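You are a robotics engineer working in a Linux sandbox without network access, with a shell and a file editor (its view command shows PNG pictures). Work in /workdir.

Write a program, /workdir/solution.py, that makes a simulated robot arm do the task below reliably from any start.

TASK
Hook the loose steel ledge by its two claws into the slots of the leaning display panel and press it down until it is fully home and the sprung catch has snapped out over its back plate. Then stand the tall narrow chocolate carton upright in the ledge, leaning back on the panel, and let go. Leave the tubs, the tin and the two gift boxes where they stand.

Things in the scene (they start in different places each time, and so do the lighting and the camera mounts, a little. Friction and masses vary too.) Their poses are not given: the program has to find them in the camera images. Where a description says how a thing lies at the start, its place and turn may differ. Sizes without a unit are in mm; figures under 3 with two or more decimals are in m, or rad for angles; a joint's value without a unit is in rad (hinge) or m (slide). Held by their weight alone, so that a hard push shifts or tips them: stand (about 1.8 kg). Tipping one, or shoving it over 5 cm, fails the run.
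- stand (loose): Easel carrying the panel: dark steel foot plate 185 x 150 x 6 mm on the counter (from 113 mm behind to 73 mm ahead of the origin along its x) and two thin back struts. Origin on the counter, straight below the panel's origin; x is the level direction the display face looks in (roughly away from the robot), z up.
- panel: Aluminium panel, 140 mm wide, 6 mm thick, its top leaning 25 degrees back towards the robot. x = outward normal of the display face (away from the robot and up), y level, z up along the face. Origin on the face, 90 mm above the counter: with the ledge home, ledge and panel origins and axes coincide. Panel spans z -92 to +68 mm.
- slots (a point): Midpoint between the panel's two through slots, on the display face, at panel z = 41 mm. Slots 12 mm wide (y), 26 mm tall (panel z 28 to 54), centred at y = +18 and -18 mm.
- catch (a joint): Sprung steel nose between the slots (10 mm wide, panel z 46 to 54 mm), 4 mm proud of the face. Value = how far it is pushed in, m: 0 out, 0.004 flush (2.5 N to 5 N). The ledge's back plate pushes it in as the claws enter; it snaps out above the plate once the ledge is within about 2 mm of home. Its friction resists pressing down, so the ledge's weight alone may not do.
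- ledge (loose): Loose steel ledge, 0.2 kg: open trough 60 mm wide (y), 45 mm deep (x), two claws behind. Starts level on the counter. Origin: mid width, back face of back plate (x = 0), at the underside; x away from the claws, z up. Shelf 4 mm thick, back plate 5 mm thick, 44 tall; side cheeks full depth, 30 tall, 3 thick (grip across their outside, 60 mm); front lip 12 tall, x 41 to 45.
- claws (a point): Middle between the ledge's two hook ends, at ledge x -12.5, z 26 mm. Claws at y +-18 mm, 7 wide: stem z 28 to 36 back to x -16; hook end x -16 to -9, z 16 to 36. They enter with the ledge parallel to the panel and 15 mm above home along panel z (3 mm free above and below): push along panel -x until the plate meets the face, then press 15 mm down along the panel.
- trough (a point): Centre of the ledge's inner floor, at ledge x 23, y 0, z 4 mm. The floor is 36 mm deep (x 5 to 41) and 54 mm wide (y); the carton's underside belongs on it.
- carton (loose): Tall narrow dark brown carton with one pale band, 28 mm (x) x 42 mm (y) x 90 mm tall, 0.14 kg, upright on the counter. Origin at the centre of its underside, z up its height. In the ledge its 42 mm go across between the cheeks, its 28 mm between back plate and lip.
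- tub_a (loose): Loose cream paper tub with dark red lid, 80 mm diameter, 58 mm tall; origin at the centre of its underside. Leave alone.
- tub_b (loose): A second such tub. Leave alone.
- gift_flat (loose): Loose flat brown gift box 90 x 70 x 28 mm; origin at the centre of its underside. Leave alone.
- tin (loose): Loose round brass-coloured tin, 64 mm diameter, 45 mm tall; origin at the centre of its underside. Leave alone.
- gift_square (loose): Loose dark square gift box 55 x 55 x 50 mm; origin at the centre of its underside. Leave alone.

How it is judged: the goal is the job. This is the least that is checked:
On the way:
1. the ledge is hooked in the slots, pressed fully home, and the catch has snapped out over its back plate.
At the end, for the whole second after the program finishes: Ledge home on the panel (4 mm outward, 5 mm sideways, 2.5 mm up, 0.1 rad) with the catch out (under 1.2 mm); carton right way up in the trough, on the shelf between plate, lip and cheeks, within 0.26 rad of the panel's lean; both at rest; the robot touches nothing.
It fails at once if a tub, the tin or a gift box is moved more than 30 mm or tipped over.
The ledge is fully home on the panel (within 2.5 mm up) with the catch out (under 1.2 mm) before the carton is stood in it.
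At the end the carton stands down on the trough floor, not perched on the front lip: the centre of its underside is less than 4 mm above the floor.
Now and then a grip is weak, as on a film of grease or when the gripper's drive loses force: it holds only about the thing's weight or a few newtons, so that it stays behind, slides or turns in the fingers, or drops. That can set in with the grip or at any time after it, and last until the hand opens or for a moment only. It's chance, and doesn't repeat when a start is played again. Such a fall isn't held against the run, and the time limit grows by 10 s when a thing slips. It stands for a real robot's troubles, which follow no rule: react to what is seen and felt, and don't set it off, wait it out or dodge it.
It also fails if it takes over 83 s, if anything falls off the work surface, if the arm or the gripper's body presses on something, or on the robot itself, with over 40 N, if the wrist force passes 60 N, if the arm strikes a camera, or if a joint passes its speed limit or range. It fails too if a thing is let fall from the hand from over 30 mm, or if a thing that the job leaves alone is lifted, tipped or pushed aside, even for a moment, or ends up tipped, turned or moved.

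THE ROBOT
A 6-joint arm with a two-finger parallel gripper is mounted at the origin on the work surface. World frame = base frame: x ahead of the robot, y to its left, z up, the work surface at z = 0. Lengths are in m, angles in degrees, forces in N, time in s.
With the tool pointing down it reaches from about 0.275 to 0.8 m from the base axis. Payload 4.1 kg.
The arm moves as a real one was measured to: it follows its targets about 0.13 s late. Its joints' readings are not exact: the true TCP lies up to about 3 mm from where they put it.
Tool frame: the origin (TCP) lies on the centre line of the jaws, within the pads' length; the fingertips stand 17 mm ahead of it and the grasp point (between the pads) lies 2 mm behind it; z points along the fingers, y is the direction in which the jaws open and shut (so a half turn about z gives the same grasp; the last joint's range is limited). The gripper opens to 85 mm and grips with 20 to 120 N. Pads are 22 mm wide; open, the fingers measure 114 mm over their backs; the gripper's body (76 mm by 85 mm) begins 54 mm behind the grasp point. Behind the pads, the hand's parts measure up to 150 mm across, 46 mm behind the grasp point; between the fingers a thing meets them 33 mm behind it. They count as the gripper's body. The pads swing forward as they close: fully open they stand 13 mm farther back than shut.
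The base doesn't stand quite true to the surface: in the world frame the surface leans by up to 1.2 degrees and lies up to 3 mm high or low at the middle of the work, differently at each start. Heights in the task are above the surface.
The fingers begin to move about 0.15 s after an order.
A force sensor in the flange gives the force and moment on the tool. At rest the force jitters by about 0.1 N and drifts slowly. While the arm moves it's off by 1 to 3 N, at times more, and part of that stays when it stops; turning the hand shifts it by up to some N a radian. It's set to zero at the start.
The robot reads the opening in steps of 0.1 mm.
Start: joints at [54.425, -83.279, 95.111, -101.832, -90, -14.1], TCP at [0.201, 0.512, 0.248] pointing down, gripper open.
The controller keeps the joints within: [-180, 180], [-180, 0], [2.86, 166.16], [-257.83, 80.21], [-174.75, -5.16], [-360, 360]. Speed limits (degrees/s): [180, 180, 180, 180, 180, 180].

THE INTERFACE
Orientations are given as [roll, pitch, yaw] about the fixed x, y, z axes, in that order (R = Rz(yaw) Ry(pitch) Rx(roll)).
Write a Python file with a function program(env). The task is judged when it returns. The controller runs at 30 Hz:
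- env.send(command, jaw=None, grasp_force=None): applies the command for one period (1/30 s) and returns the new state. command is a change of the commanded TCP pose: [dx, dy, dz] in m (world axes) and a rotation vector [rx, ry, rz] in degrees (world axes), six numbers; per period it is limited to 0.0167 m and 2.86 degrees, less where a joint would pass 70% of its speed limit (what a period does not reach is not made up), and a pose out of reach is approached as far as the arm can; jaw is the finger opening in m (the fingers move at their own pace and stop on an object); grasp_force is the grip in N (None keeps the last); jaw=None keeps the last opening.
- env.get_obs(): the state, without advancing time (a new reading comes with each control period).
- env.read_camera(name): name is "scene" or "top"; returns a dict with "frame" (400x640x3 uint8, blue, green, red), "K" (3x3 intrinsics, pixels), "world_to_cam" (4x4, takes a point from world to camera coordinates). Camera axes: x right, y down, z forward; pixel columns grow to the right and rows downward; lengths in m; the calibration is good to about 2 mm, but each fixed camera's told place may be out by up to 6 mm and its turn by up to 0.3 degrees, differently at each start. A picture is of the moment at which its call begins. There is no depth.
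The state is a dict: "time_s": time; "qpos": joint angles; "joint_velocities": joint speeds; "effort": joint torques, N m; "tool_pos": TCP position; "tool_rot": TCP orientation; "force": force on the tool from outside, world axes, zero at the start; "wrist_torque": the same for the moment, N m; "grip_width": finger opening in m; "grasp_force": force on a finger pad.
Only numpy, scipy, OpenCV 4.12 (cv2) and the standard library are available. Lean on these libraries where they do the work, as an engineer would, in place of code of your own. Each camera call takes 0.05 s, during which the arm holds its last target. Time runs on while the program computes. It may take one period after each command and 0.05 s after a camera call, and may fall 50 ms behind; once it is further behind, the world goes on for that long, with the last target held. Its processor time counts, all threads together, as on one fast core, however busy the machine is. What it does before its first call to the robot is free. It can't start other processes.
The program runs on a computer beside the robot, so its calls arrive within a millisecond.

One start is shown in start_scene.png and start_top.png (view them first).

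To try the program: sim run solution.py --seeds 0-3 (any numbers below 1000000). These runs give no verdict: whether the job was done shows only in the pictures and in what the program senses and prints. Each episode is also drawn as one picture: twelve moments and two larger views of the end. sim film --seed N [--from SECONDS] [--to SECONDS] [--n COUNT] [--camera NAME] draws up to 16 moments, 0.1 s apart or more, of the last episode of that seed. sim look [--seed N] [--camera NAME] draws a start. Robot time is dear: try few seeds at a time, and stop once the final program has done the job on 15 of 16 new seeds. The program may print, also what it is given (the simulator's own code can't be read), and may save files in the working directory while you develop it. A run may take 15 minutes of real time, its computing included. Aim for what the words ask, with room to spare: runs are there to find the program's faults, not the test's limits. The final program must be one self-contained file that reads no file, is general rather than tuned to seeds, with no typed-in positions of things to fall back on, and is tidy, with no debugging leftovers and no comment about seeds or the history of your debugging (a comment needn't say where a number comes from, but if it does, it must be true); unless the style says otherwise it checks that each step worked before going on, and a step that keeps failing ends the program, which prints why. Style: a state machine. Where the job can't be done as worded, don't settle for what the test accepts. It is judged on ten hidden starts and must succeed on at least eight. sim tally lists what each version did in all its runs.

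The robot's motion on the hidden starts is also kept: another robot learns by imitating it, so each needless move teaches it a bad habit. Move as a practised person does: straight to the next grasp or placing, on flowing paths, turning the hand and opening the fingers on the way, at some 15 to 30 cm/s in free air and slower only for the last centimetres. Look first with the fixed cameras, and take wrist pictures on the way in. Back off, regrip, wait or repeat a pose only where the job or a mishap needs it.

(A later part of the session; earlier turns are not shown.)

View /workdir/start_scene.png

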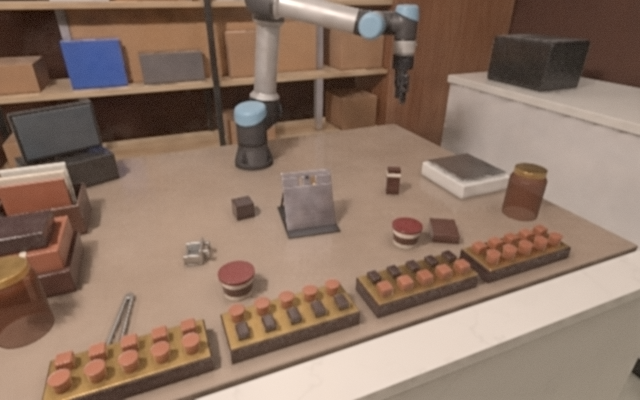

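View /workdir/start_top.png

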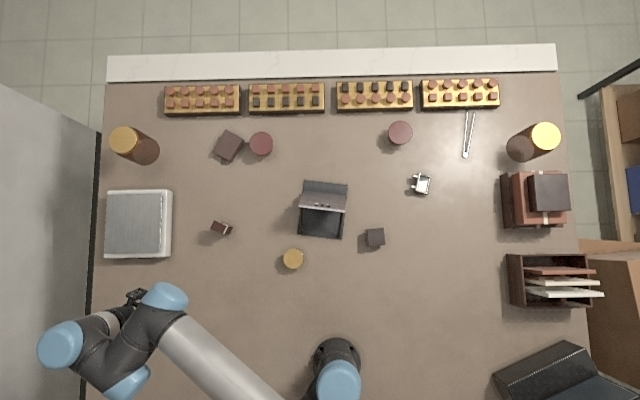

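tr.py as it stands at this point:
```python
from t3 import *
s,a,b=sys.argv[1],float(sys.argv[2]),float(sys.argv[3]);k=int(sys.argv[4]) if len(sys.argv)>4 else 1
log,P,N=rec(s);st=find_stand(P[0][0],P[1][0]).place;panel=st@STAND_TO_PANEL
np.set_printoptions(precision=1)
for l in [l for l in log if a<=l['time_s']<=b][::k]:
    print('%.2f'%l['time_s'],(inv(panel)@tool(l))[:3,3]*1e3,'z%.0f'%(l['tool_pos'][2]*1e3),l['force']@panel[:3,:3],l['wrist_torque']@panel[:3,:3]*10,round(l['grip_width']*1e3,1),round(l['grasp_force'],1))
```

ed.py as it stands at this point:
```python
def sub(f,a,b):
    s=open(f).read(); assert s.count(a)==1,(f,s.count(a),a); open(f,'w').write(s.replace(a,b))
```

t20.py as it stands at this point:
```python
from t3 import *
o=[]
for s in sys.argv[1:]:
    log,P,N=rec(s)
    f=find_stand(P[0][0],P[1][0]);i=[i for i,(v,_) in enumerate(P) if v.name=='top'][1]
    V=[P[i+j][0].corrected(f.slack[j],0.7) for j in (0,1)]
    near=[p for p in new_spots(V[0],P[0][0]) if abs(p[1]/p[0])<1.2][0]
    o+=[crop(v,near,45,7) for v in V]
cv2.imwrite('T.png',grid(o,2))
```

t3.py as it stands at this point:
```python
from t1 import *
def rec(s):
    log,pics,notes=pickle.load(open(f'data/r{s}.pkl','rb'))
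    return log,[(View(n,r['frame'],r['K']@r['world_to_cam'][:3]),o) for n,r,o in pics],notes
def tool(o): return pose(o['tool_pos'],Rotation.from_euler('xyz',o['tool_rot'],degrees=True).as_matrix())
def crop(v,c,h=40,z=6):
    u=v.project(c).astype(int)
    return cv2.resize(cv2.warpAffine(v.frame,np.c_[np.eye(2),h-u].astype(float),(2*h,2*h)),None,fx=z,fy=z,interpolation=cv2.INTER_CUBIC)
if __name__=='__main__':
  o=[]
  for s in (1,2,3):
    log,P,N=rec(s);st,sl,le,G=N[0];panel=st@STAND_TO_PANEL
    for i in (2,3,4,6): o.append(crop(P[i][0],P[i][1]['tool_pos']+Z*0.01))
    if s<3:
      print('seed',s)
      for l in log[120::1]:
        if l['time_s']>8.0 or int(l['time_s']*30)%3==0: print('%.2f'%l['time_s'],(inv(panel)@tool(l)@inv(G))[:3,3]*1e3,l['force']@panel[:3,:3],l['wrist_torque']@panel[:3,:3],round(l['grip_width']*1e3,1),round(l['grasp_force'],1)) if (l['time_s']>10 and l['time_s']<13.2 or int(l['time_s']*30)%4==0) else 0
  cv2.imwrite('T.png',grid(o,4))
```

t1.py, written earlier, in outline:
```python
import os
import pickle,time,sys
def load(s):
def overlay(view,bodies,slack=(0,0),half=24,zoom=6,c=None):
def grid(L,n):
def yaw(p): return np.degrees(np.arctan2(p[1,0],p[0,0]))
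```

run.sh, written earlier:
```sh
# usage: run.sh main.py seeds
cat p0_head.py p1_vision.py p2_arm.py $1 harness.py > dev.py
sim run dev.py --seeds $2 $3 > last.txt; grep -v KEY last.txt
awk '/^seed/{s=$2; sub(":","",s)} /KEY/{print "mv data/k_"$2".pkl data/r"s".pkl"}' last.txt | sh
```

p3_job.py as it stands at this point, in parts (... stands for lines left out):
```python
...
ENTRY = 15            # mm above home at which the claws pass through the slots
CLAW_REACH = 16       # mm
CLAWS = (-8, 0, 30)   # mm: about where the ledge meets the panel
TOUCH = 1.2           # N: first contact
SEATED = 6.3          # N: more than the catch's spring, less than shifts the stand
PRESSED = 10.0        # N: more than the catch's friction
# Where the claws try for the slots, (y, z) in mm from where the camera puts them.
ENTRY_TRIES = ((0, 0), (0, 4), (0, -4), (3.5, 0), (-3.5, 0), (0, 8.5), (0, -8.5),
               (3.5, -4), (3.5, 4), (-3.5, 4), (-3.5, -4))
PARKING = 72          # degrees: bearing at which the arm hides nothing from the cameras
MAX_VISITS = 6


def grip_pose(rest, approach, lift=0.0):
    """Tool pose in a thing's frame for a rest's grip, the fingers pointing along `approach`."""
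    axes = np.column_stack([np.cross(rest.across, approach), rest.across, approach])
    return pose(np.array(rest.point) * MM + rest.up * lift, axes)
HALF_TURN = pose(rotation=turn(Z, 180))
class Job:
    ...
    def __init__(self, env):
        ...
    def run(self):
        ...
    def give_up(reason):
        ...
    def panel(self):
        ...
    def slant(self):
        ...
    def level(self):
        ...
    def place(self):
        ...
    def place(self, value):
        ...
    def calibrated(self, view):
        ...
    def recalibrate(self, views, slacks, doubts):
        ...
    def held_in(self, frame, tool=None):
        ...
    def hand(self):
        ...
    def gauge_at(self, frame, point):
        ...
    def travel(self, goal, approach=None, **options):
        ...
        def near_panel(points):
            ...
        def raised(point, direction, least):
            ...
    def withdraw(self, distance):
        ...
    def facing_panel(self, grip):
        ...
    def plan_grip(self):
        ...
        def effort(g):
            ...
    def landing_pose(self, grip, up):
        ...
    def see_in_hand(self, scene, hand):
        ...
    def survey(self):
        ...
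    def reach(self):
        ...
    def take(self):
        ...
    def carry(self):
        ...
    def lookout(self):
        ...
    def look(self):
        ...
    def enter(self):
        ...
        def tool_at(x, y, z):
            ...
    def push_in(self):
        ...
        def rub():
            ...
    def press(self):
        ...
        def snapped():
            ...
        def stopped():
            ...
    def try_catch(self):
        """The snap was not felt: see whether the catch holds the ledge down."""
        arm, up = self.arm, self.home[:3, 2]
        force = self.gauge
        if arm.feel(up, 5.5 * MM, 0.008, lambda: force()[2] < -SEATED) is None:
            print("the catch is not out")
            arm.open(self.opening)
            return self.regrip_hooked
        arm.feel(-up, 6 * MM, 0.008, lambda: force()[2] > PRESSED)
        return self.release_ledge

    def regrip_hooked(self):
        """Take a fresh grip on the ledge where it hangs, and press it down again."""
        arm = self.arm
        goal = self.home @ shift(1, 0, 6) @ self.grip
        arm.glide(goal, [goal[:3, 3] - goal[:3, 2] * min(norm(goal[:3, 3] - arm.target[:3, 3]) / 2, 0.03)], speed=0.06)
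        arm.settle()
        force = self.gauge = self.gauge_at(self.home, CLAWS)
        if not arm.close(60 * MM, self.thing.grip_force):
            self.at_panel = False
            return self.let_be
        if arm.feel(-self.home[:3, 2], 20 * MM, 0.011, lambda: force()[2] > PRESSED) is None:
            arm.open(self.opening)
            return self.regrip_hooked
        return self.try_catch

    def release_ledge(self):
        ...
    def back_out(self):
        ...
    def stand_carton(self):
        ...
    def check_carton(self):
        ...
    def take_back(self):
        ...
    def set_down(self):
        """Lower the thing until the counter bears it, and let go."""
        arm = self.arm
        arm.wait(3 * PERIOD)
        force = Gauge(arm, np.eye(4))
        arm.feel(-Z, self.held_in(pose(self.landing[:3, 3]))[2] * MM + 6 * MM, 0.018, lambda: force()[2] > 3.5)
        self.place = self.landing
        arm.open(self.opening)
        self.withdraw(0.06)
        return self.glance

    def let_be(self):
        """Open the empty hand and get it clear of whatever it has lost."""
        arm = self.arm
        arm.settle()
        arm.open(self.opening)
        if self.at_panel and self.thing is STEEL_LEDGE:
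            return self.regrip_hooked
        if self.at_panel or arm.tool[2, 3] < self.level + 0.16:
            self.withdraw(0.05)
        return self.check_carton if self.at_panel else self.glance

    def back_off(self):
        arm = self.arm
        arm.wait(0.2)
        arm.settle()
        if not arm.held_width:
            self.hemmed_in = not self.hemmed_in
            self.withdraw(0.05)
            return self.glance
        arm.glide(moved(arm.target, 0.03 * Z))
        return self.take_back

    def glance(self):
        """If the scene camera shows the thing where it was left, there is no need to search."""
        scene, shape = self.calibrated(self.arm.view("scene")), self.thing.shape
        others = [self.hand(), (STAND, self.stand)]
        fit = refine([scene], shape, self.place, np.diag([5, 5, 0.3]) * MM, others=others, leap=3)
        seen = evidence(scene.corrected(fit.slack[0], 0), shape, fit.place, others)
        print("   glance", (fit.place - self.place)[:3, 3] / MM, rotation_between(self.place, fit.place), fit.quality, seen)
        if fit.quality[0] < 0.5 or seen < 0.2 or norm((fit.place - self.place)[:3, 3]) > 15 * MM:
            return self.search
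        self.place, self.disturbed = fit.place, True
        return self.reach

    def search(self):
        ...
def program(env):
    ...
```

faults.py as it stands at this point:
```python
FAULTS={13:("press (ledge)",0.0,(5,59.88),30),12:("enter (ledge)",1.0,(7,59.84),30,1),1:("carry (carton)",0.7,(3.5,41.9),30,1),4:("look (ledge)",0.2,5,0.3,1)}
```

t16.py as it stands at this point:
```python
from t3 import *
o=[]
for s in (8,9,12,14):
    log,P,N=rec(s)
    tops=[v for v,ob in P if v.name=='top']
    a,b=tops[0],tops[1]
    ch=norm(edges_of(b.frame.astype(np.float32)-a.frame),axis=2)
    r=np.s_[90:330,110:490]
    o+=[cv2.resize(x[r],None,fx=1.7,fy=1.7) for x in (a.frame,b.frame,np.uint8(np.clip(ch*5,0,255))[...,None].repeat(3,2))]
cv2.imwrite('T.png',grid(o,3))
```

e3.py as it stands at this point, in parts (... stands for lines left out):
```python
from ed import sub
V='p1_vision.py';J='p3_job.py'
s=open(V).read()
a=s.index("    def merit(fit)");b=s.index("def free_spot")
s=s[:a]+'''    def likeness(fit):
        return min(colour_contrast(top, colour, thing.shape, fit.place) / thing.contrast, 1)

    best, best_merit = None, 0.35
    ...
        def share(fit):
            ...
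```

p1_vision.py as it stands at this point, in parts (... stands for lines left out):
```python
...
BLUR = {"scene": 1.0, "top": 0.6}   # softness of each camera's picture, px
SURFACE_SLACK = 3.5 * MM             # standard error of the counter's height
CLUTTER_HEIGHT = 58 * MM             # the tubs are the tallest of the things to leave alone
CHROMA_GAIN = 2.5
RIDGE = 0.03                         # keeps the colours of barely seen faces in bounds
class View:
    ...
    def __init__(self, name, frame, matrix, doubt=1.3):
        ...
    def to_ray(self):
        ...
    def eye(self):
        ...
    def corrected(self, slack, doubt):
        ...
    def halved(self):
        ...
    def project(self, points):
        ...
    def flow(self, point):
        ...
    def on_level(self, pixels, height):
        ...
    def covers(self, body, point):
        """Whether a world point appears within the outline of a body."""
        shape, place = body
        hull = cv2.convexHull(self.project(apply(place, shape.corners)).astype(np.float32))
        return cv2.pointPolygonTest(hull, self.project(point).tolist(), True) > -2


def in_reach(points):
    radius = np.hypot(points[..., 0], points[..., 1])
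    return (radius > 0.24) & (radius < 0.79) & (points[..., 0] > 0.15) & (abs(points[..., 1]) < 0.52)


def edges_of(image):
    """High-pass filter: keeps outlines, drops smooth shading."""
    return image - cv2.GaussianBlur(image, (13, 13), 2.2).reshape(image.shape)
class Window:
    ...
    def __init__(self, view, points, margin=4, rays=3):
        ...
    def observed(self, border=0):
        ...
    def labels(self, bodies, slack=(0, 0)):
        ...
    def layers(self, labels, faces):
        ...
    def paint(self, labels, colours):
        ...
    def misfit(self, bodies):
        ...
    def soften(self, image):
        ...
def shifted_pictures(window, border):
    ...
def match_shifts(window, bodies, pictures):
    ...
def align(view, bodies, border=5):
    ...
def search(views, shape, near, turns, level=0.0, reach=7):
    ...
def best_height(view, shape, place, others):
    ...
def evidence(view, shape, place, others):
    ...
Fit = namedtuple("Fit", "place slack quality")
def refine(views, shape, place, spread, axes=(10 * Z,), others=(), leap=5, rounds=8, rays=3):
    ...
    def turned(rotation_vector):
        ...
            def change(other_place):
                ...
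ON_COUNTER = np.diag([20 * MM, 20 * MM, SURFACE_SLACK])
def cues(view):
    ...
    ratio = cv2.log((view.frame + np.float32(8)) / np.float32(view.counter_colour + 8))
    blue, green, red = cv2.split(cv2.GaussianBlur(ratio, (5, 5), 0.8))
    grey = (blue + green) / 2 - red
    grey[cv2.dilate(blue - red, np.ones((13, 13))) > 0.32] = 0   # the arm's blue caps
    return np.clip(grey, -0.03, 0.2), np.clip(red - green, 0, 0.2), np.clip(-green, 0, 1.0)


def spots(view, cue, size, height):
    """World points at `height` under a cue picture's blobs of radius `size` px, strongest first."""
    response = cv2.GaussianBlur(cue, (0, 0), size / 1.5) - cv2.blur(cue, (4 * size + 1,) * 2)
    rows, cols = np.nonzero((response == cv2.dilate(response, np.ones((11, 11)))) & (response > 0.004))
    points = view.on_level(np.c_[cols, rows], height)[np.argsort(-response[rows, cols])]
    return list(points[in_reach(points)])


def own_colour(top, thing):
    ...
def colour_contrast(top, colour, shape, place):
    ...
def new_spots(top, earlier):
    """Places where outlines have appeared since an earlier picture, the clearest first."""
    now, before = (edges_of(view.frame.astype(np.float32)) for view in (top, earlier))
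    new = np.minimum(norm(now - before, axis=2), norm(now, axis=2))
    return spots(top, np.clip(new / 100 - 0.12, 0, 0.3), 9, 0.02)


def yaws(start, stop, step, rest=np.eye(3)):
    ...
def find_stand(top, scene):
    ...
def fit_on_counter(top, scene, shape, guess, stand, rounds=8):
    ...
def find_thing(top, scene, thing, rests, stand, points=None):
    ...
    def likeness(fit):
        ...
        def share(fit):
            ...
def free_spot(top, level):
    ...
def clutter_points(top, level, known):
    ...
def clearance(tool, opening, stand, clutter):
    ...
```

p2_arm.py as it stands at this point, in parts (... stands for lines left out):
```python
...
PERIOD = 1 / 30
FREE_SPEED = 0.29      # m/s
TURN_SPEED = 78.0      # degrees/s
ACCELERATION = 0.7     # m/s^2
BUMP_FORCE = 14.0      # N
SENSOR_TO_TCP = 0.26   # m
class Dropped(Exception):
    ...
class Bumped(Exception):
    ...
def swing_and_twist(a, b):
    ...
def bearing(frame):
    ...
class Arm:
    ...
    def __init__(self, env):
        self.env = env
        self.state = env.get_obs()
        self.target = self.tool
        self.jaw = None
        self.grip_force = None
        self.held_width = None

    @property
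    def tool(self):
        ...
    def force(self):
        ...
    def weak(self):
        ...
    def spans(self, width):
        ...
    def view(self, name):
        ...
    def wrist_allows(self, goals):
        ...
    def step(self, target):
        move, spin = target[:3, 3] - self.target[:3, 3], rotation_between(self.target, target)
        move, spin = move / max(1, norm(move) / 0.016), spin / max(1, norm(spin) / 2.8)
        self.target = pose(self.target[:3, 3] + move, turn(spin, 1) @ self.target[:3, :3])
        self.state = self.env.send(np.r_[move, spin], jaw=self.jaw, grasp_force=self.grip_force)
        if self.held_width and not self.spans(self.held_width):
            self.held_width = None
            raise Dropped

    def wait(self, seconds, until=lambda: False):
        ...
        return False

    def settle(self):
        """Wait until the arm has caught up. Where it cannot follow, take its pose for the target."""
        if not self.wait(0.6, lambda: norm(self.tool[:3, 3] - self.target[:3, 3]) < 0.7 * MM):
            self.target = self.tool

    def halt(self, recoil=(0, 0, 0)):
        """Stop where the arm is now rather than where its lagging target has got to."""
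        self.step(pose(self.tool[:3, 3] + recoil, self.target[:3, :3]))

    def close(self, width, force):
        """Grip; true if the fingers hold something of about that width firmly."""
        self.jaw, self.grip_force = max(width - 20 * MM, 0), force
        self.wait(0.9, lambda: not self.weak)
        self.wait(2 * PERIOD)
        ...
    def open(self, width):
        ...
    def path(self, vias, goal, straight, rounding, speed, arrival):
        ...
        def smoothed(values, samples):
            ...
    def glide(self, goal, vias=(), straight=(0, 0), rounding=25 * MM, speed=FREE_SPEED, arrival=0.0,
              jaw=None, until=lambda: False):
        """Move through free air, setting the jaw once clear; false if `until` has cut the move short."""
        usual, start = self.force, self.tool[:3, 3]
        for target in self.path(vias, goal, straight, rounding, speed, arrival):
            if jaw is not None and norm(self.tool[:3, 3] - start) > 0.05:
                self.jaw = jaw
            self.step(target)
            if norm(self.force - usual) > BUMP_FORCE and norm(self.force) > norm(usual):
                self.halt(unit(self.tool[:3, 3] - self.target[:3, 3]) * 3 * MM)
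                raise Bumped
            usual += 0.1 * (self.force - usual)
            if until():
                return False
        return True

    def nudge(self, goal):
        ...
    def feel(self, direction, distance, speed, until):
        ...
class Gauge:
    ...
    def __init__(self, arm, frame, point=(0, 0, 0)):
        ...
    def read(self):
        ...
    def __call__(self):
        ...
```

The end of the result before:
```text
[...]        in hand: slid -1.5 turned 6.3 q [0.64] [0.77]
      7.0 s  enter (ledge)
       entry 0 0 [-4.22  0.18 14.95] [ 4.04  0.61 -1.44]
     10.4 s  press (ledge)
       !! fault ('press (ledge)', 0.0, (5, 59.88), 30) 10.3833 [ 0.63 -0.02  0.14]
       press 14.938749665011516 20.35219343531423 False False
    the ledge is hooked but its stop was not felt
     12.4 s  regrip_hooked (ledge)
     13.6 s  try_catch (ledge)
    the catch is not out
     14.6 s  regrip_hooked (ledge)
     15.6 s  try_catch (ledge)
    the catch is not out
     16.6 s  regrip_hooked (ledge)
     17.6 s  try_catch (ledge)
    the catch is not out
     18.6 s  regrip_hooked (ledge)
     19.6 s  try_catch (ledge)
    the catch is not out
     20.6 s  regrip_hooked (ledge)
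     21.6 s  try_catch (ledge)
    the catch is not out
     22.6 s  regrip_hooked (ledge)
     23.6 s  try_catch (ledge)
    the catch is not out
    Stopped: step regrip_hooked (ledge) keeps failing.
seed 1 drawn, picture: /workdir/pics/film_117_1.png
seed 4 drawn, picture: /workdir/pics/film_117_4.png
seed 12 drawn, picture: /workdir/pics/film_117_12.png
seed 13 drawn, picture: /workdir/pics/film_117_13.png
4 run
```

```bash
cd /workdir; python3 tr.py 13 10.3 15.7 3; sim film --seed 13 --from 12 --to 14.6 --n 4 --camera scene
```

```text
10.32 [20.6  0.6 40.4] z135 [ 4.9  3.9 -4.1] [ 1.2 -7.6 -1.3] 58.5 77.1
10.42 [21.   0.6 40.4] z135 [ 4.8  3.6 -3.4] [ 1.4 -6.4 -1.2] 58.5 77.1
10.52 [21.2  0.5 39.6] z135 [5.1 2.5 0.3] [ 0.1 -3.7 -0.8] 58.5 77.3
10.62 [21.2  0.5 37.5] z133 [ 4.3  1.4 -1.4] [-1.4 -3.4 -0.4] 59.9 6.8
10.72 [21.1  0.5 35. ] z130 [ 4.   3.  -1.6] [-0.2 -1.7 -0.7] 59.9 5.2
10.82 [21.1  0.5 32.5] z128 [ 3.6  3.5 -1.2] [-0.3 -1.8 -0.8] 59.9 5.2
10.92 [21.1  0.5 30.5] z126 [ 4.8  2.9 -0.3] [-0.2 -2.  -0.8] 59.9 5.2
11.02 [21.1  0.5 29.2] z125 [ 3.6  3.2 -1.1] [-0.3 -1.9 -0.8] 59.9 5.2
11.12 [21.1  0.5 28.1] z124 [ 3.2  2.8 -1. ] [-0.3 -1.4 -0.7] 59.9 5.1
11.22 [21.   0.5 26.9] z123 [ 3.7  3.1 -0.8] [-0.2 -1.1 -0.5] 59.9 5.1
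11.32 [21.   0.5 25.8] z122 [ 3.1  3.2 -1.1] [-0.3 -1.1 -0.7] 59.9 5.0
11.42 [21.   0.5 24.7] z121 [ 3.5  2.4 -1. ] [-0.3 -0.9 -0.3] 59.9 5.0
11.52 [21.   0.5 23.6] z120 [ 2.5  2.7 -0.9] [-0.2 -0.9 -0.3] 59.9 5.0
11.62 [21.   0.5 22.5] z119 [ 2.6  2.7 -1.2] [-0.3 -1.  -0.3] 59.9 5.0
11.72 [21.1  0.5 21.5] z118 [2.9 3.  3.5] [0.6 2.1 0. ] 59.9 5.5
11.82 [21.3  0.6 20.6] z117 [2.2 2.5 7. ] [1.7 6.2 0.3] 59.9 6.4
11.92 [21.4  0.6 19.7] z116 [2.3 2.9 7.5] [ 1.6  6.7 -0. ] 59.9 6.7
12.02 [21.4  0.6 19. ] z116 [2.1 3.2 7.3] [ 1.7  6.2 -0.1] 59.9 6.6
12.12 [21.5  0.6 18.7] z116 [-0.1  3.1  6.7] [ 1.3 12.5  0.1] 59.9 6.2
12.22 [21.6  0.6 18.7] z116 [-0.8  2.7  3.8] [ 0.5 10.8  0.1] 59.9 5.6
12.32 [21.6  0.6 18.8] z116 [ 1.4  2.7 -0.2] [-0.1  3.3 -0.8] 61.3 0.0
12.42 [21.6  0.6 18.8] z116 [ 1.3  3.  -0.2] [-0.1  3.3 -0.7] 74.9 0.0
12.52 [21.5  0.6 18.8] z116 [ 1.4  2.8 -0.7] [-0.2  3.2 -0.9] 82.0 0.0
12.62 [21.5  0.5 20.6] z117 [ 1.7  2.3 -1.7] [-0.1  3.1 -0.6] 82.0 0.0
12.72 [21.7  0.6 25.2] z122 [ 1.2  3.3 -1.6] [-0.1  3.  -1. ] 82.0 0.0
12.82 [21.9  0.5 30.5] z126 [ 1.7  2.9 -0.3] [-0.3  3.5 -0.7] 82.0 0.0
12.92 [21.7  0.5 32.5] z128 [1.8 3.  0.3] [-0.1  3.6 -0.8] 82.0 0.0
13.02 [21.1  0.5 31.7] z127 [ 1.8  3.  -0. ] [-0.3  3.4 -1. ] 82.0 0.0
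13.12 [21.   0.5 31.5] z127 [ 2.   2.8 -0.2] [-0.1  3.5 -0.9] 82.0 0.0
13.22 [20.9  0.5 31.4] z127 [ 1.5  2.3 -0.1] [-0.2  3.5 -0.8] 82.0 0.0
13.32 [20.9  0.5 31.4] z127 [1.7 2.5 0.1] [-0.1  3.5 -0.8] 71.9 0.0
13.42 [21.1  0.5 31.5] z127 [ 0.2  3.4 16.7] [ 2.5 19.2 -0.5] 57.9 74.4
13.52 [21.2  0.5 31.8] z127 [0.1 3.1 6.5] [ 0.2 11.7 -0.6] 57.9 73.0
13.62 [21.2  0.6 31.5] z127 [-2.5  2.6 15.2] [ 0.5 23.8 -0.3] 57.9 73.8
13.72 [21.2  0.6 31.8] z127 [-0.6  2.5  4.9] [ 0.  12.5 -0.5] 57.9 73.6
13.82 [21.1  0.6 32.3] z128 [ 0.8  2.5 -2.3] [-0.1  4.  -0.7] 57.7 74.8
13.92 [21.   0.6 33. ] z128 [ 1.   2.9 -2.6] [-0.1  2.3 -0.7] 57.7 74.9
14.02 [21.   0.6 33.8] z129 [ 1.2  2.7 -2.7] [-0.1  2.6 -0.6] 57.7 74.9
14.12 [21.   0.6 34.6] z130 [ 1.3  2.4 -2.7] [-0.   2.6 -0.6] 57.7 74.9
14.22 [21.   0.6 35.4] z131 [ 1.2  2.4 -3.6] [-0.1  2.6 -0.5] 57.7 74.9
14.32 [21.   0.6 36.2] z131 [ 0.6  2.5 -3.9] [-0.1  2.4 -0.6] 57.7 74.9
14.42 [21.   0.6 36.8] z132 [ 1.5  2.8 -3.9] [-0.1  2.7 -0.8] 57.7 74.9
14.52 [21.1  0.6 37.1] z132 [ 1.8  3.3 -2.1] [-0.2  3.  -1. ] 63.6 0.0
14.62 [21.2  0.6 37.2] z132 [ 1.9  3.1 -2.8] [-0.1  2.8 -0.9] 77.4 0.0
14.72 [21.3  0.6 37. ] z132 [ 1.6  2.7 -2. ] [-0.1  3.1 -0.8] 82.0 0.0
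14.82 [21.4  0.6 34.7] z130 [1.5 2.2 0.1] [-0.1  3.5 -0.7] 82.0 0.0
14.92 [21.   0.5 32.3] z128 [ 1.   3.  -0.8] [-0.2  3.3 -1. ] 82.0 0.0
15.02 [20.9  0.5 31.6] z127 [ 1.5  2.6 -0.6] [-0.1  3.5 -0.7] 82.0 0.0
15.12 [20.9  0.5 31.4] z127 [ 1.2  2.7 -0.4] [-0.1  3.4 -0.9] 82.0 0.0
15.22 [20.9  0.5 31.4] z127 [ 1.4  2.8 -0.4] [-0.2  3.3 -0.9] 80.7 0.0
15.32 [20.9  0.5 31.4] z127 [ 1.2  3.  -0.1] [-0.2  3.4 -0.9] 67.2 0.0
15.42 [21.3  0.5 31.7] z127 [1.7 3.3 4.8] [ 0.2  7.  -0.6] 57.9 73.4
15.52 [21.3  0.5 31.7] z127 [1.6 3.3 5.7] [ 0.1  7.9 -0.5] 57.9 73.4
15.62 [21.3  0.5 31.3] z127 [-1.8  2.5 16.6] [ 0.2 23.5  0.1] 57.9 74.5
picture: /workdir/pics/part_4_13.png
```

```bash
cd /workdir; python3 - <<'E'
from ed import sub
J='p3_job.py'
sub(J,'''        """The snap was not felt: see whether the catch holds the ledge down."""
        arm, up = self.arm, self.home[:3, 2]
        force = self.gauge
        if arm.feel(up, 5.5 * MM, 0.008, lambda: force()[2] < -SEATED) is None:
            print("the catch is not out")
            arm.open(self.opening)
            return self.regrip_hooked
        arm.feel(-up, 6 * MM, 0.008, lambda: force()[2] > PRESSED)
        return self.release_ledge
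''','''        """The snap was not felt: see whether the catch holds the ledge down, and unhook it if not."""
        arm, force, up = self.arm, self.gauge, self.home[:3, 2]
        if arm.feel(up, 5.5 * MM, 0.008, lambda: force()[2] < -PRESSED) is not None:
            arm.feel(-up, 6 * MM, 0.008, lambda: force()[2] > PRESSED)
            return self.release_ledge
        print("the catch does not hold the ledge")
        if arm.feel(up, 10 * MM, 0.015, lambda: force()[2] < -PRESSED) is not None:
            arm.nudge(moved(arm.target, -up * 3 * MM))
        self.failures += 1
        return self.back_out
''')
sub(J,"self.home @ shift(1, 0, 6) @ self.grip","self.home @ shift(1, 0, 4) @ self.grip")
sub(J,"np.diag([5, 5, 0.3]) * MM, others=others","3 * MM * np.eye(3), others=others")
sub(J,'''            self.withdraw(0.05)
            return self.glance
''','''            self.withdraw(0.05)
            return self.search
''')
sub(J,"MAX_VISITS = 6","MAX_VISITS = 7")
sub(J,'''        arm.feel(-Z, self.held_in(pose(self.landing[:3, 3]))[2] * MM + 6 * MM, 0.018, lambda: force()[2] > 3.5)
        self.place = self.landing
''','''        height = self.held_in(pose(self.landing[:3, 3]))[2] * MM
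        arm.feel(-Z, height + 8 * MM, 0.018, lambda: force()[2] > 3.5)
        self.place = self.landing
''')
E
cat > faults.py <<'E'
FAULTS={13:("press (ledge)",0.0,(5,59.88),30),4:("look (ledge)",0.2,5,0.3,1),60:("look (carton)",0.1,5,0.3,1),44:("carry (ledge)",0.0,(2,59.95),30,1)}
E
sh run.sh p3_job.py 4,13,44,60 | grep -vE "printed|hand \[|stand moved"
```

```text
seed 4: ran (23.47 s, 9.23 s of it while the program computed)
  peaks (forces smoothed over 0.04 s; joint_speed as a share of its limit): {'wrist_N': 14.4, 'joint_speed': 0.33}
      0.0 s  survey (ledge)
      0.1 s  reach (ledge)
      4.3 s  take (ledge)
      4.7 s  carry (ledge)
      7.0 s  look (ledge)
       in hand: slid 0.3 turned 5.4 q [0.61] [0.77]
      7.2 s  enter (ledge)
       !! fault ('look (ledge)', 0.2, 5, 0.3, 1) 7.3083 [0.64 0.06 0.21]
    the ledge has slipped out of the fingers
      7.8 s  let_be (ledge)
      9.2 s  glance (ledge)
       glance [ 2.01 -4.52 -3.47] [ 0.    0.   -0.12] [0.09] 0.05029642433791104
      9.2 s  search (ledge)
    the ledge was not found
     12.3 s  search (ledge)
    the ledge was not found
     13.8 s  search (ledge)
    the ledge was not found
     15.3 s  search (ledge)
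    the ledge was not found
     16.6 s  search (ledge)
    the ledge was not found
     18.1 s  search (ledge)
    the ledge was not found
     19.4 s  search (ledge)
    the ledge was not found
    Stopped: step search (ledge) keeps failing.
seed 13: ran (40.42 s, 0.72 s of it while the program computed)
  peaks (forces smoothed over 0.04 s; joint_speed as a share of its limit): {'wrist_N': 15.18, 'joint_speed': 0.43}
      0.0 s  survey (ledge)
      0.1 s  reach (ledge)
      4.5 s  take (ledge)
      4.9 s  carry (ledge)
      6.9 s  look (ledge)
       in hand: slid -1.5 turned 6.6 q [0.64] [0.78]
      7.0 s  enter (ledge)
       entry 0 0 [-3.91  0.18 14.95] [ 4.18  0.65 -1.38]
     10.4 s  press (ledge)
       !! fault ('press (ledge)', 0.0, (5, 59.88), 30) 10.3917 [ 0.63 -0.02  0.14]
       press 14.936272481167213 20.35047767900718 False False
    the ledge is hooked but its stop was not felt
     12.5 s  regrip_hooked (ledge)
     13.6 s  try_catch (ledge)
    the catch does not hold the ledge
     15.0 s  back_out (ledge)
     17.1 s  look (ledge)
    the ledge needs a fresh grip
     17.3 s  take_back (ledge)
     19.2 s  set_down (ledge)
     21.6 s  glance (ledge)
       glance [ 1.56 -0.1  -2.22] [0.   0.   0.55] [0.61] 0.5238329902619301
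     21.6 s  reach (ledge)
     22.9 s  take (ledge)
     23.3 s  carry (ledge)
     25.3 s  look (ledge)
       in hand: slid 1.9 turned 6.1 q [0.68] [0.8]
     25.4 s  enter (ledge)
       entry 0 0 [-4.19  0.17 14.95] [ 3.98  0.49 -1.2 ]
     28.8 s  press (ledge)
       press 14.977838214180933 15.72070410117603 True True
     29.9 s  release_ledge (ledge)
       release [-0.1  -0.02 -0.65]
     30.3 s  reach (carton)
     32.6 s  take (carton)
     33.0 s  carry (carton)
     35.0 s  look (carton)
       in hand: slid -0.8 turned 9.4 q [0.82] [0.86]
     35.2 s  stand_carton (carton)
       back [20.07  0.03 22.  ] True
       floor [20.61  0.05  4.94] True
       release [1.37 0.02 1.19]
     39.0 s  check_carton (carton)
       check [0.01 3.87 0.48] 1.6793463916565627 [0.79] 0.6175273038600774
    Done: the ledge is home and the carton stands in it.
seed 44: ran (12.94 s, 1.43 s of it while the program computed)
  peaks (forces smoothed over 0.04 s; joint_speed as a share of its limit): {'wrist_N': 11.74, 'joint_speed': 0.35}
      0.0 s  survey (ledge)
      0.1 s  reach (ledge)
      4.5 s  take (ledge)
      4.8 s  carry (ledge)
       !! fault ('carry (ledge)', 0.0, (2, 59.95), 30, 1) 4.8167 [ 0.63 -0.28  0.03]
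    the grip has gone weak
      6.8 s  take_back (ledge)
    the ledge has slipped out of the fingers
      7.0 s  let_be (ledge)
      7.6 s  glance (ledge)
       glance [ 6.48  7.5  -1.96] [ 0.    0.   19.09] [0.25] 0.20310390389683286
      7.6 s  search (ledge)
       found [0.51 0.05 0.04] [-0.33  0.   -0.94] [0.56]
     10.5 s  reach (ledge)
    Stopped: the stand is in the way of every grip on the ledge.
seed 60: stopped at 20.73 s: the force at the wrist passed 60 N (20.73 s, 0.54 s of it while the program computed)
  peaks (forces smoothed over 0.04 s; joint_speed as a share of its limit): {'wrist_N': 60.14, 'joint_speed': 0.44}
      0.0 s  survey (ledge)
      0.1 s  reach (ledge)
      4.7 s  take (ledge)
      5.1 s  carry (ledge)
      8.1 s  look (ledge)
       in hand: slid 0.4 turned 3.1 q [0.48] [0.49]
      8.1 s  enter (ledge)
       side [10.67  0.6  14.9 ] [1.36 2.06 0.7 ]
       entry 0 0 [-4.62  2.12 14.82] [ 4.16 -0.33 -1.58]
     12.3 s  press (ledge)
       press 14.790688931420087 15.592925229489397 True True
     13.3 s  release_ledge (ledge)
       release [ 0.81 -0.23 -0.38]
     13.8 s  reach (carton)
     16.7 s  take (carton)
     17.1 s  carry (carton)
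     19.8 s  look (carton)
       !! fault ('look (carton)', 0.1, 5, 0.3, 1) 19.8917 [ 0.5  -0.15  0.25]
       in hand: slid -0.3 turned 7.6 q [0.58] [0.65]
     19.9 s  stand_carton (carton)
    the carton has slipped out of the fingers
     20.5 s  let_be (carton)
seed 4 drawn, picture: /workdir/pics/film_121_4.png
seed 13 drawn, picture: /workdir/pics/film_121_13.png
seed 44 drawn, picture: /workdir/pics/film_121_44.png
seed 60 drawn, picture: /workdir/pics/film_121_60.png
4 run
```

```bash
cd /workdir; for s in 4 44; do cp data/r$s.pkl drops/b$s.pkl; done; python3 t20.py 4 44; python3 tr.py 60 19.8 21 1; python3 tr.py 44 4.7 7.2 4; sim film --seed 60 --from 19.9 --to 20.8 --n 8 --camera scene
```

View /workdir/T.png

```text
19.82 [ 48.2   5.9 150.3] z246 [-0.5  6.5 -0.6] [-2.   8.5 -1.1] 42.3 40.0
19.86 [ 47.9   4.8 150.3] z246 [-0.8  6.6 -0.4] [-2.1  8.6 -1.2] 42.3 40.0
19.89 [ 47.6   4.1 150.4] z246 [-1.2  6.6 -0.2] [-1.8  8.7 -1.1] 42.3 40.0
19.93 [ 47.5   3.7 150.4] z246 [-1.3  6.6  0.1] [-1.8  8.5 -1.2] 42.3 40
20.01 [ 47.4   3.2 150.4] z246 [-0.9  6.3 -0.2] [-1.4  8.6 -1.1] 42.3 40
20.04 [ 47.4   3.1 150.4] z246 [-0.9  6.4  0.5] [-1.4  8.5 -1.2] 42.3 40
20.07 [ 47.4   3.1 150.1] z246 [0.1 6.3 1.6] [-1.3  6.9 -1.1] 45.9 40
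20.11 [ 47.4   3.1 149.6] z245 [-0.2  6.9  1.3] [-1.4  7.  -1.2] 47.2 40
20.14 [ 47.2   3.  148.4] z244 [0.3 6.8 1.4] [-1.3  7.  -1. ] 47.4 40
20.18 [ 46.9   3.  146.6] z243 [0.6 6.1 1.6] [-1.2  7.1 -0.9] 47.4 40
20.21 [ 46.6   2.9 144.3] z240 [0.4 5.8 2.2] [-1.2  7.1 -0.9] 47.4 40
20.24 [ 46.1   2.9 141.3] z237 [-1.   5.8  0.9] [-1.1  6.9 -0.9] 47.4 0.0
20.27 [ 45.5   2.9 137.6] z234 [-0.6  5.7  0.7] [-1.2  6.8 -1. ] 47.4 0.0
20.31 [ 44.8   2.9 133.4] z230 [0.4 7.5 0.5] [-1.3  7.  -1. ] 47.4 0.0
20.34 [ 44.    2.9 128.8] z225 [0.1 6.2 1.4] [-1.2  7.  -1.1] 47.4 0.0
20.38 [ 43.1   2.9 124.3] z221 [0.3 5.5 0.9] [-1.3  6.9 -1.1] 45.9 0.0
20.41 [ 42.1   3.  119.9] z216 [-0.2  6.   0.2] [-1.4  6.6 -1. ] 41.4 0.0
20.44 [ 40.8   3.  115.9] z212 [0.5 6.5 0.3] [-1.4  6.9 -1.1] 36.6 0.0
20.48 [ 39.3   3.  112.3] z208 [-0.5  5.7 -0.5] [-1.3  6.8 -1. ] 31.5 0.0
20.51 [ 37.6   3.1 109.1] z205 [-1.6  5.7  2.8] [-4.   5.2 -0.5] 26.6 3.1
20.54 [ 37.3   2.2 107.8] z203 [13.4  1.9 39.6] [-14.7 -27.7   0.6] 22.8 20.1
20.57 [ 37.5   1.6 107.4] z203 [15.2  6.6 48.3] [ -1.  -34.   -0.1] 22.3 24.8
20.61 [ 37.6   1.3 107.2] z203 [17.   8.1 53.6] [  4.4 -38.9  -0.4] 22.3 27.5
20.64 [ 37.7   1.2 107.1] z203 [18.1  8.9 56.1] [  6.8 -41.3  -0.5] 22.3 28.7
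20.68 [ 37.7   1.1 107.1] z203 [18.3  9.3 57.8] [  8.  -42.6  -0.5] 22.3 29.4
20.71 [ 37.7   1.1 107.1] z203 [18.6  9.5 57.9] [  8.7 -43.1  -0.5] 22.3 29.6
4.72 [ -27.8 -317.9  -59.4] z26 [2.6 3.  9.9] [ 3.6  2.6 -2. ] 59.8 11.0
4.85 [ -27.3 -318.1  -59.1] z26 [1.3 1.1 4.6] [ 2.9  1.7 -1.6] 58.6 70
4.98 [ -26.8 -317.8  -57.1] z28 [-1.6  0.4 -2.9] [ 1.3 -1.  -0.5] 59.6 70
5.12 [ -21.5 -317.9  -45.8] z41 [ 0.7  1.2 -2.1] [ 1.  -1.  -0.5] 59.9 70
5.25 [ -11.  -318.1  -23.5] z65 [ 0.6 -0.4 -2.7] [ 1.1 -1.  -0.5] 59.9 70
5.38 [   4.  -316.8    8. ] z100 [-1.7 -0.2 -2.3] [-0.3 -1.1  0.5] 59.9 70
5.52 [  18.6 -302.5   38.2] z134 [-0.6 -2.6 -0.1] [-1.1  0.1  0.7] 60.1 70
5.65 [  28.4 -272.4   57.5] z155 [-1.8 -1.7 -0.3] [ 0.4  1.1 -0.1] 60.1 70
5.78 [  36.3 -237.9   72.2] z171 [-0.3 -0.8  1.1] [ 0.9  2.1 -0.1] 60.1 70
5.92 [  43.8 -203.    86.3] z187 [ 0.9  0.2 -3.1] [ 0.8  2.9 -0.3] 60.1 70
6.05 [  51.  -167.7   99.5] z202 [ 1.1  0.2 -0.4] [ 0.6  3.6 -0.2] 60.1 70
6.18 [  56.3 -131.   108.4] z212 [-0.5 -0.1  0. ] [ 0.6  4.5 -0.1] 60.2 70
6.32 [ 58.5 -95.1 111.1] z215 [-0.3 -4.5 -0.4] [ 1.   5.3 -0.4] 60.2 70
6.45 [ 59.5 -64.3 111.6] z216 [-0.4 -1.4 -0.4] [ 0.9  4.8 -0.2] 60.2 70
6.58 [ 60.1 -39.5 111.6] z216 [-0.9 -1.6  0.5] [ 0.9  5.3 -0.1] 60.2 70
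6.72 [ 60.5 -20.8 111.6] z216 [-1.3 -2.   1.8] [ 0.7  5.5 -0.2] 60.1 70
6.85 [ 60.8  -8.5 111.5] z216 [ 0.2 -1.3  0.4] [ 1.8  5.9 -0.1] 60.1 0.0
6.98 [ 60.7  -9.6 111.6] z216 [-0.3 -0.4  1. ] [ 1.5  5.8 -0.2] 54.3 0.0
7.12 [ 60.5 -21.6 111.6] z216 [ 0.7 -1.8  1.2] [-1.   5.4  0. ] 40.1 0.0
picture: /workdir/pics/part_5_60.png
```

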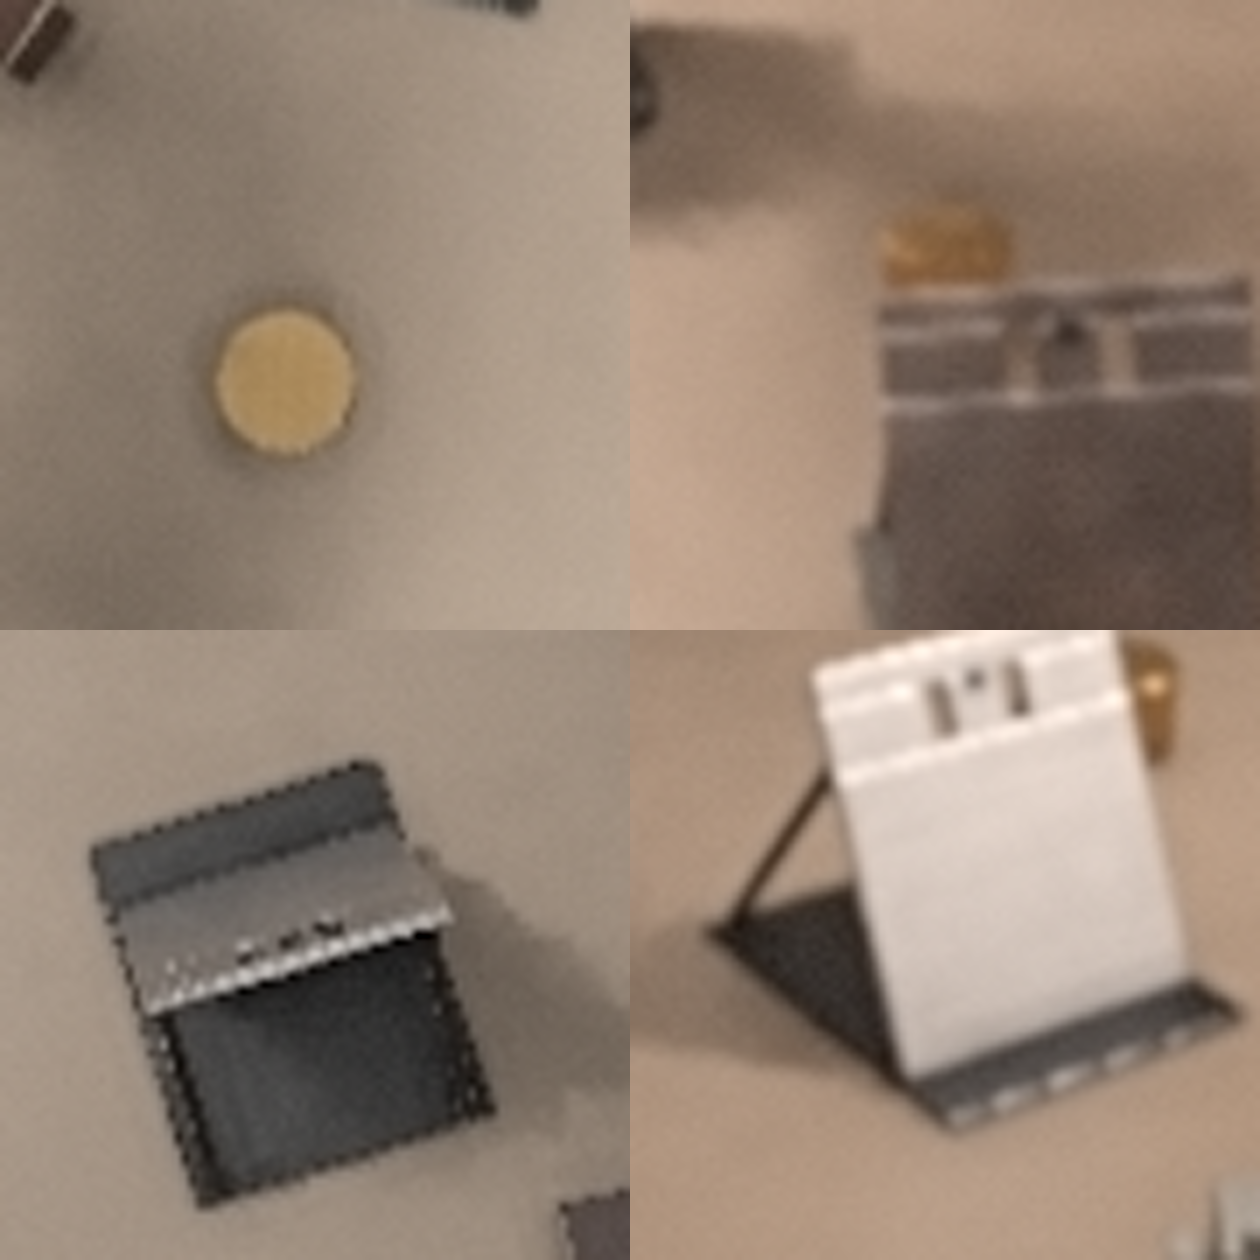

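```bash
cd /workdir; sed -i 's/for s in (8,9,12,14)/for s in (4,44)/; s/np.s_\[90:330,110:490\]/np.s_[70:330,110:490]/' t16.py; python3 t16.py; python3 - <<'E'
from t3 import *
for s in (4,44):
    log,P,N=rec(s);tops=[v for v,ob in P if v.name=='top'];print(np.array(new_spots(tops[1],tops[0]))[:,:2].tolist()[:0],np.array(new_spots(tops[1],tops[0]))[:8,:2])
E
```

View /workdir/T.png

```text
[] [[0.18 0.42]
 [0.36 0.11]]
[] [[ 0.2   0.43]
 [ 0.53  0.01]
 [ 0.51  0.08]
 [ 0.42  0.38]
 [ 0.44  0.07]
 [ 0.34  0.2 ]
 [ 0.47 -0.06]
 [ 0.68  0.34]]
```

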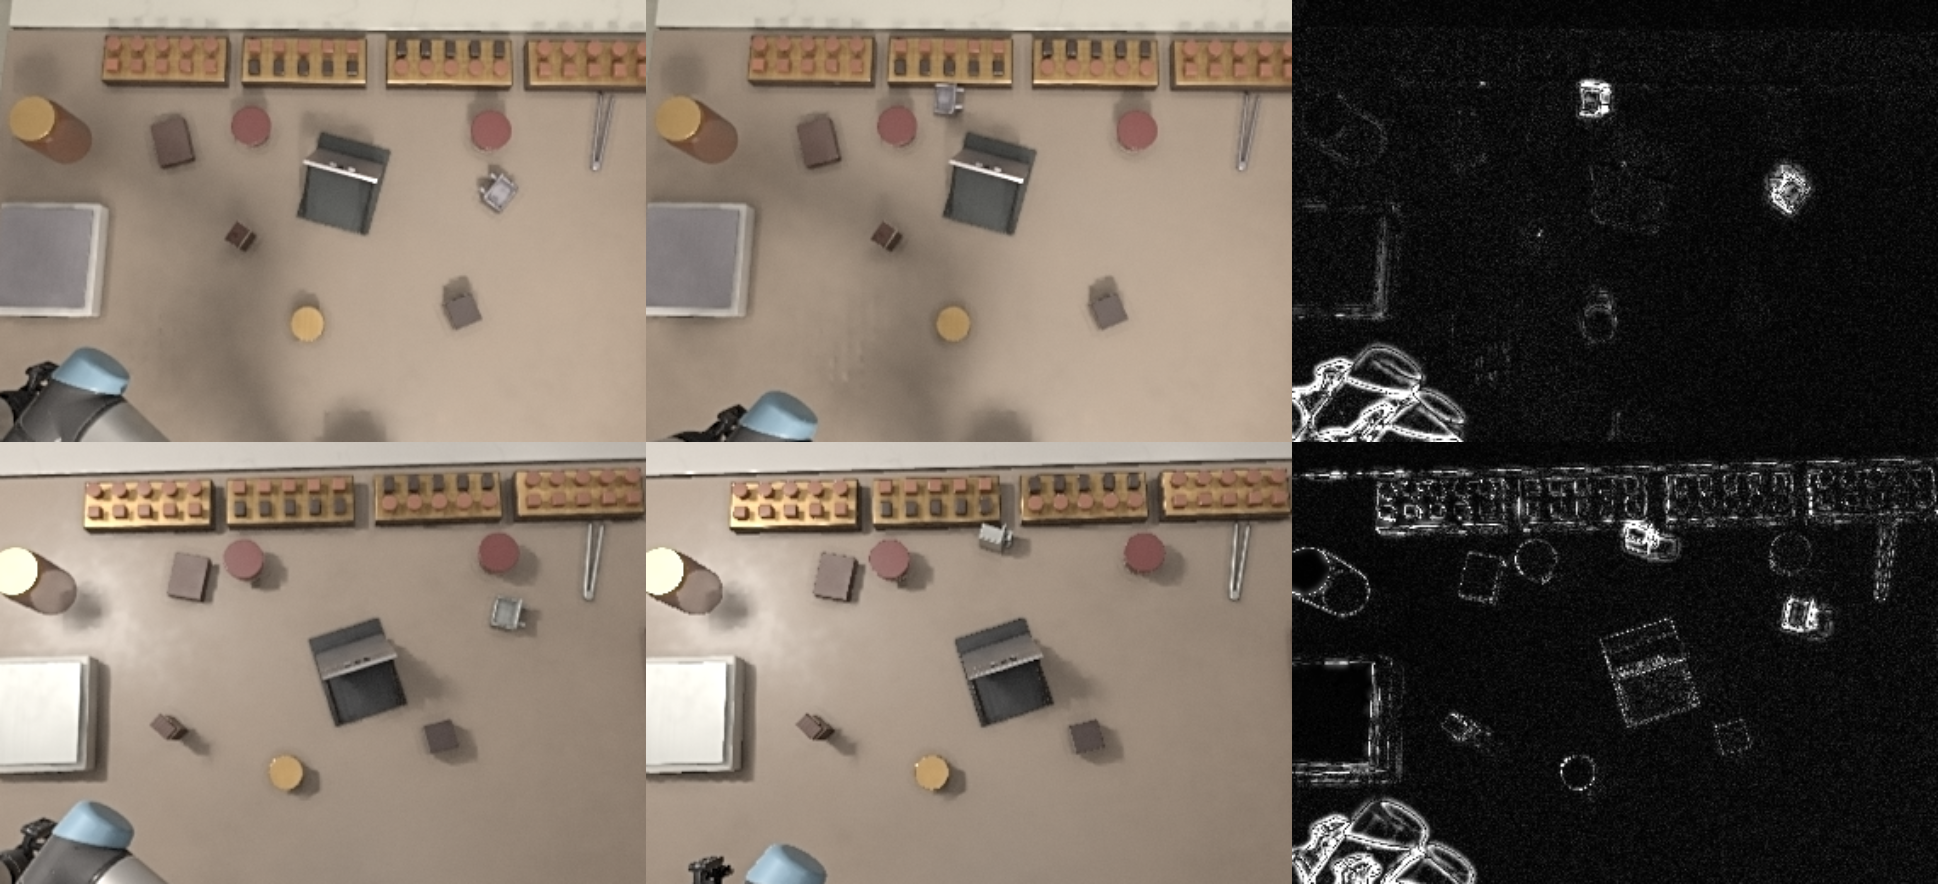

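```bash
cd /workdir; python3 - <<'E'
from ed import sub
J='p3_job.py';V='p1_vision.py';A='p2_arm.py'
sub(V,'''def in_reach(points):
    radius = np.hypot(points[..., 0], points[..., 1])
    return (radius > 0.24) & (radius < 0.79)''','''def in_reach(points, farthest=0.79):
    radius = np.hypot(points[..., 0], points[..., 1])
    return (radius > 0.24) & (radius < farthest)''')
sub(V,"def spots(view, cue, size, height):","def spots(view, cue, size, height, faintest=0.004, farthest=0.79):")
sub(V,"(response > 0.004))","(response > faintest))")
sub(V,"return list(points[in_reach(points)])","return list(points[in_reach(points, farthest)])")
sub(V,"0, 0.3), 9, 0.02)","0, 0.3), 9, 0.02, faintest=0.018, farthest=0.83)")
sub(A,'''            self.held_width = None
            raise Dropped
''','''            self.held_width = None
            self.recoil()
            raise Dropped
''')
sub(A,'''                self.halt(unit(self.tool[:3, 3] - self.target[:3, 3]) * 3 * MM)
''','''                self.recoil()
''')
sub(A,'''    def halt(self, recoil=(0, 0, 0)):
        """Stop where the arm is now rather than where its lagging target has got to."""
        self.step(pose(self.tool[:3, 3] + recoil, self.target[:3, :3]))
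''','''    def halt(self):
        """Stop where the arm is now rather than where its target has got to."""
        self.step(pose(self.tool[:3, 3], self.target[:3, :3]))

    def recoil(self):
        """Stop hard, a little short of where the arm is now."""
        lead = self.target[:3, 3] - self.tool[:3, 3]
        stop = moved(self.target, -1.3 * lead)
        while norm(stop[:3, 3] - self.target[:3, 3]) > 0.1 * MM:
            self.step(stop)
''')
E
cat > t21.py <<'E'
from t3 import *
import t1
def ld(f):
    log,pics,notes=pickle.load(open(f,'rb'))
    return log,[(View(n,r['frame'],r['K']@r['world_to_cam'][:3]),o) for n,r,o in pics],notes
o=[]
for s,th in (('a8',STEEL_LEDGE),('a9',CHOCOLATE_CARTON),('a12',STEEL_LEDGE),('b4',STEEL_LEDGE),('b44',STEEL_LEDGE)):
    log,P,N=ld(f'drops/{s}.pkl')
    f=find_stand(P[0][0],P[1][0]);i=[i for i,(v,_) in enumerate(P) if v.name=='top'][1]
    V=[P[i+j][0].corrected(f.slack[j],0.7) for j in (0,1)]
    now,before=(edges_of(view.frame.astype(np.float32)) for view in (V[0],P[0][0]))
    cue=np.clip(np.minimum(norm(now-before,axis=2),norm(now,axis=2))/100-.12,0,.3);R=cv2.GaussianBlur(cue,(0,0),6)-cv2.blur(cue,(37,37))
    h=spots(V[0],cue,9,.02,.004,.83);print(s,[(p[:2].round(2).tolist(),round(float(R[tuple(V[0].project(p).round().astype(int)[::-1])]),3)) for p in h][:6])
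    h=new_spots(V[0],P[0][0]);h=[p for p in h if abs(p[1]/p[0])<1.2]
    k=find_thing(*V,th,th.rests,f.place,h[:1]);print( k and (k.place[:3,3],k.place[2,:3],k.quality))
    if k:o+=[overlay(v,[(th.shape,k.place)],of,22,7) for v,of in zip(V,[*k.slack,(0,0)])]
cv2.imwrite('T.png',grid(o,6))
E
python3 t21.py
```

View /workdir/T.png

```text
a8 [([0.56, 0.32], 0.087), ([0.37, -0.4], 0.077), ([0.37, -0.5], 0.061), ([0.17, -0.38], 0.056), ([0.15, -0.44], 0.052), ([0.29, -0.43], 0.041)]
(array([ 0.55,  0.31, -0.  ]), array([0., 0., 1.]), array([0.77, 0.44]))
a9 [([0.49, -0.1], 0.089), ([0.35, 0.38], 0.08), ([0.44, 0.35], 0.071), ([0.3, 0.5], 0.07), ([0.23, 0.24], 0.061), ([0.28, 0.15], 0.055)]
(array([ 0.45, -0.16,  0.02]), array([1., 0., 0.]), array([0.87, 0.81]))
a12 [([0.76, 0.1], 0.065), ([0.3, -0.04], 0.061), ([0.48, 0.27], 0.056), ([0.31, 0.07], 0.056), ([0.31, 0.15], 0.053), ([0.51, 0.16], 0.051)]
(array([ 0.77,  0.09, -0.  ]), array([0.71, 0.  , 0.71]), array([0.81]))
b4 [([0.78, 0.14], 0.049), ([0.18, 0.42], 0.018), ([0.36, 0.12], 0.004)]
(array([0.78, 0.14, 0.  ]), array([0., 0., 1.]), array([0.51, 0.56]))
b44 [([0.8, 0.03], 0.076), ([0.2, 0.43], 0.026), ([0.54, 0.01], 0.015), ([0.51, 0.08], 0.014), ([0.42, 0.38], 0.012), ([0.44, 0.07], 0.007)]
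(array([0.77, 0.02, 0.03]), array([0., 1., 0.]), array([0.57]))
```

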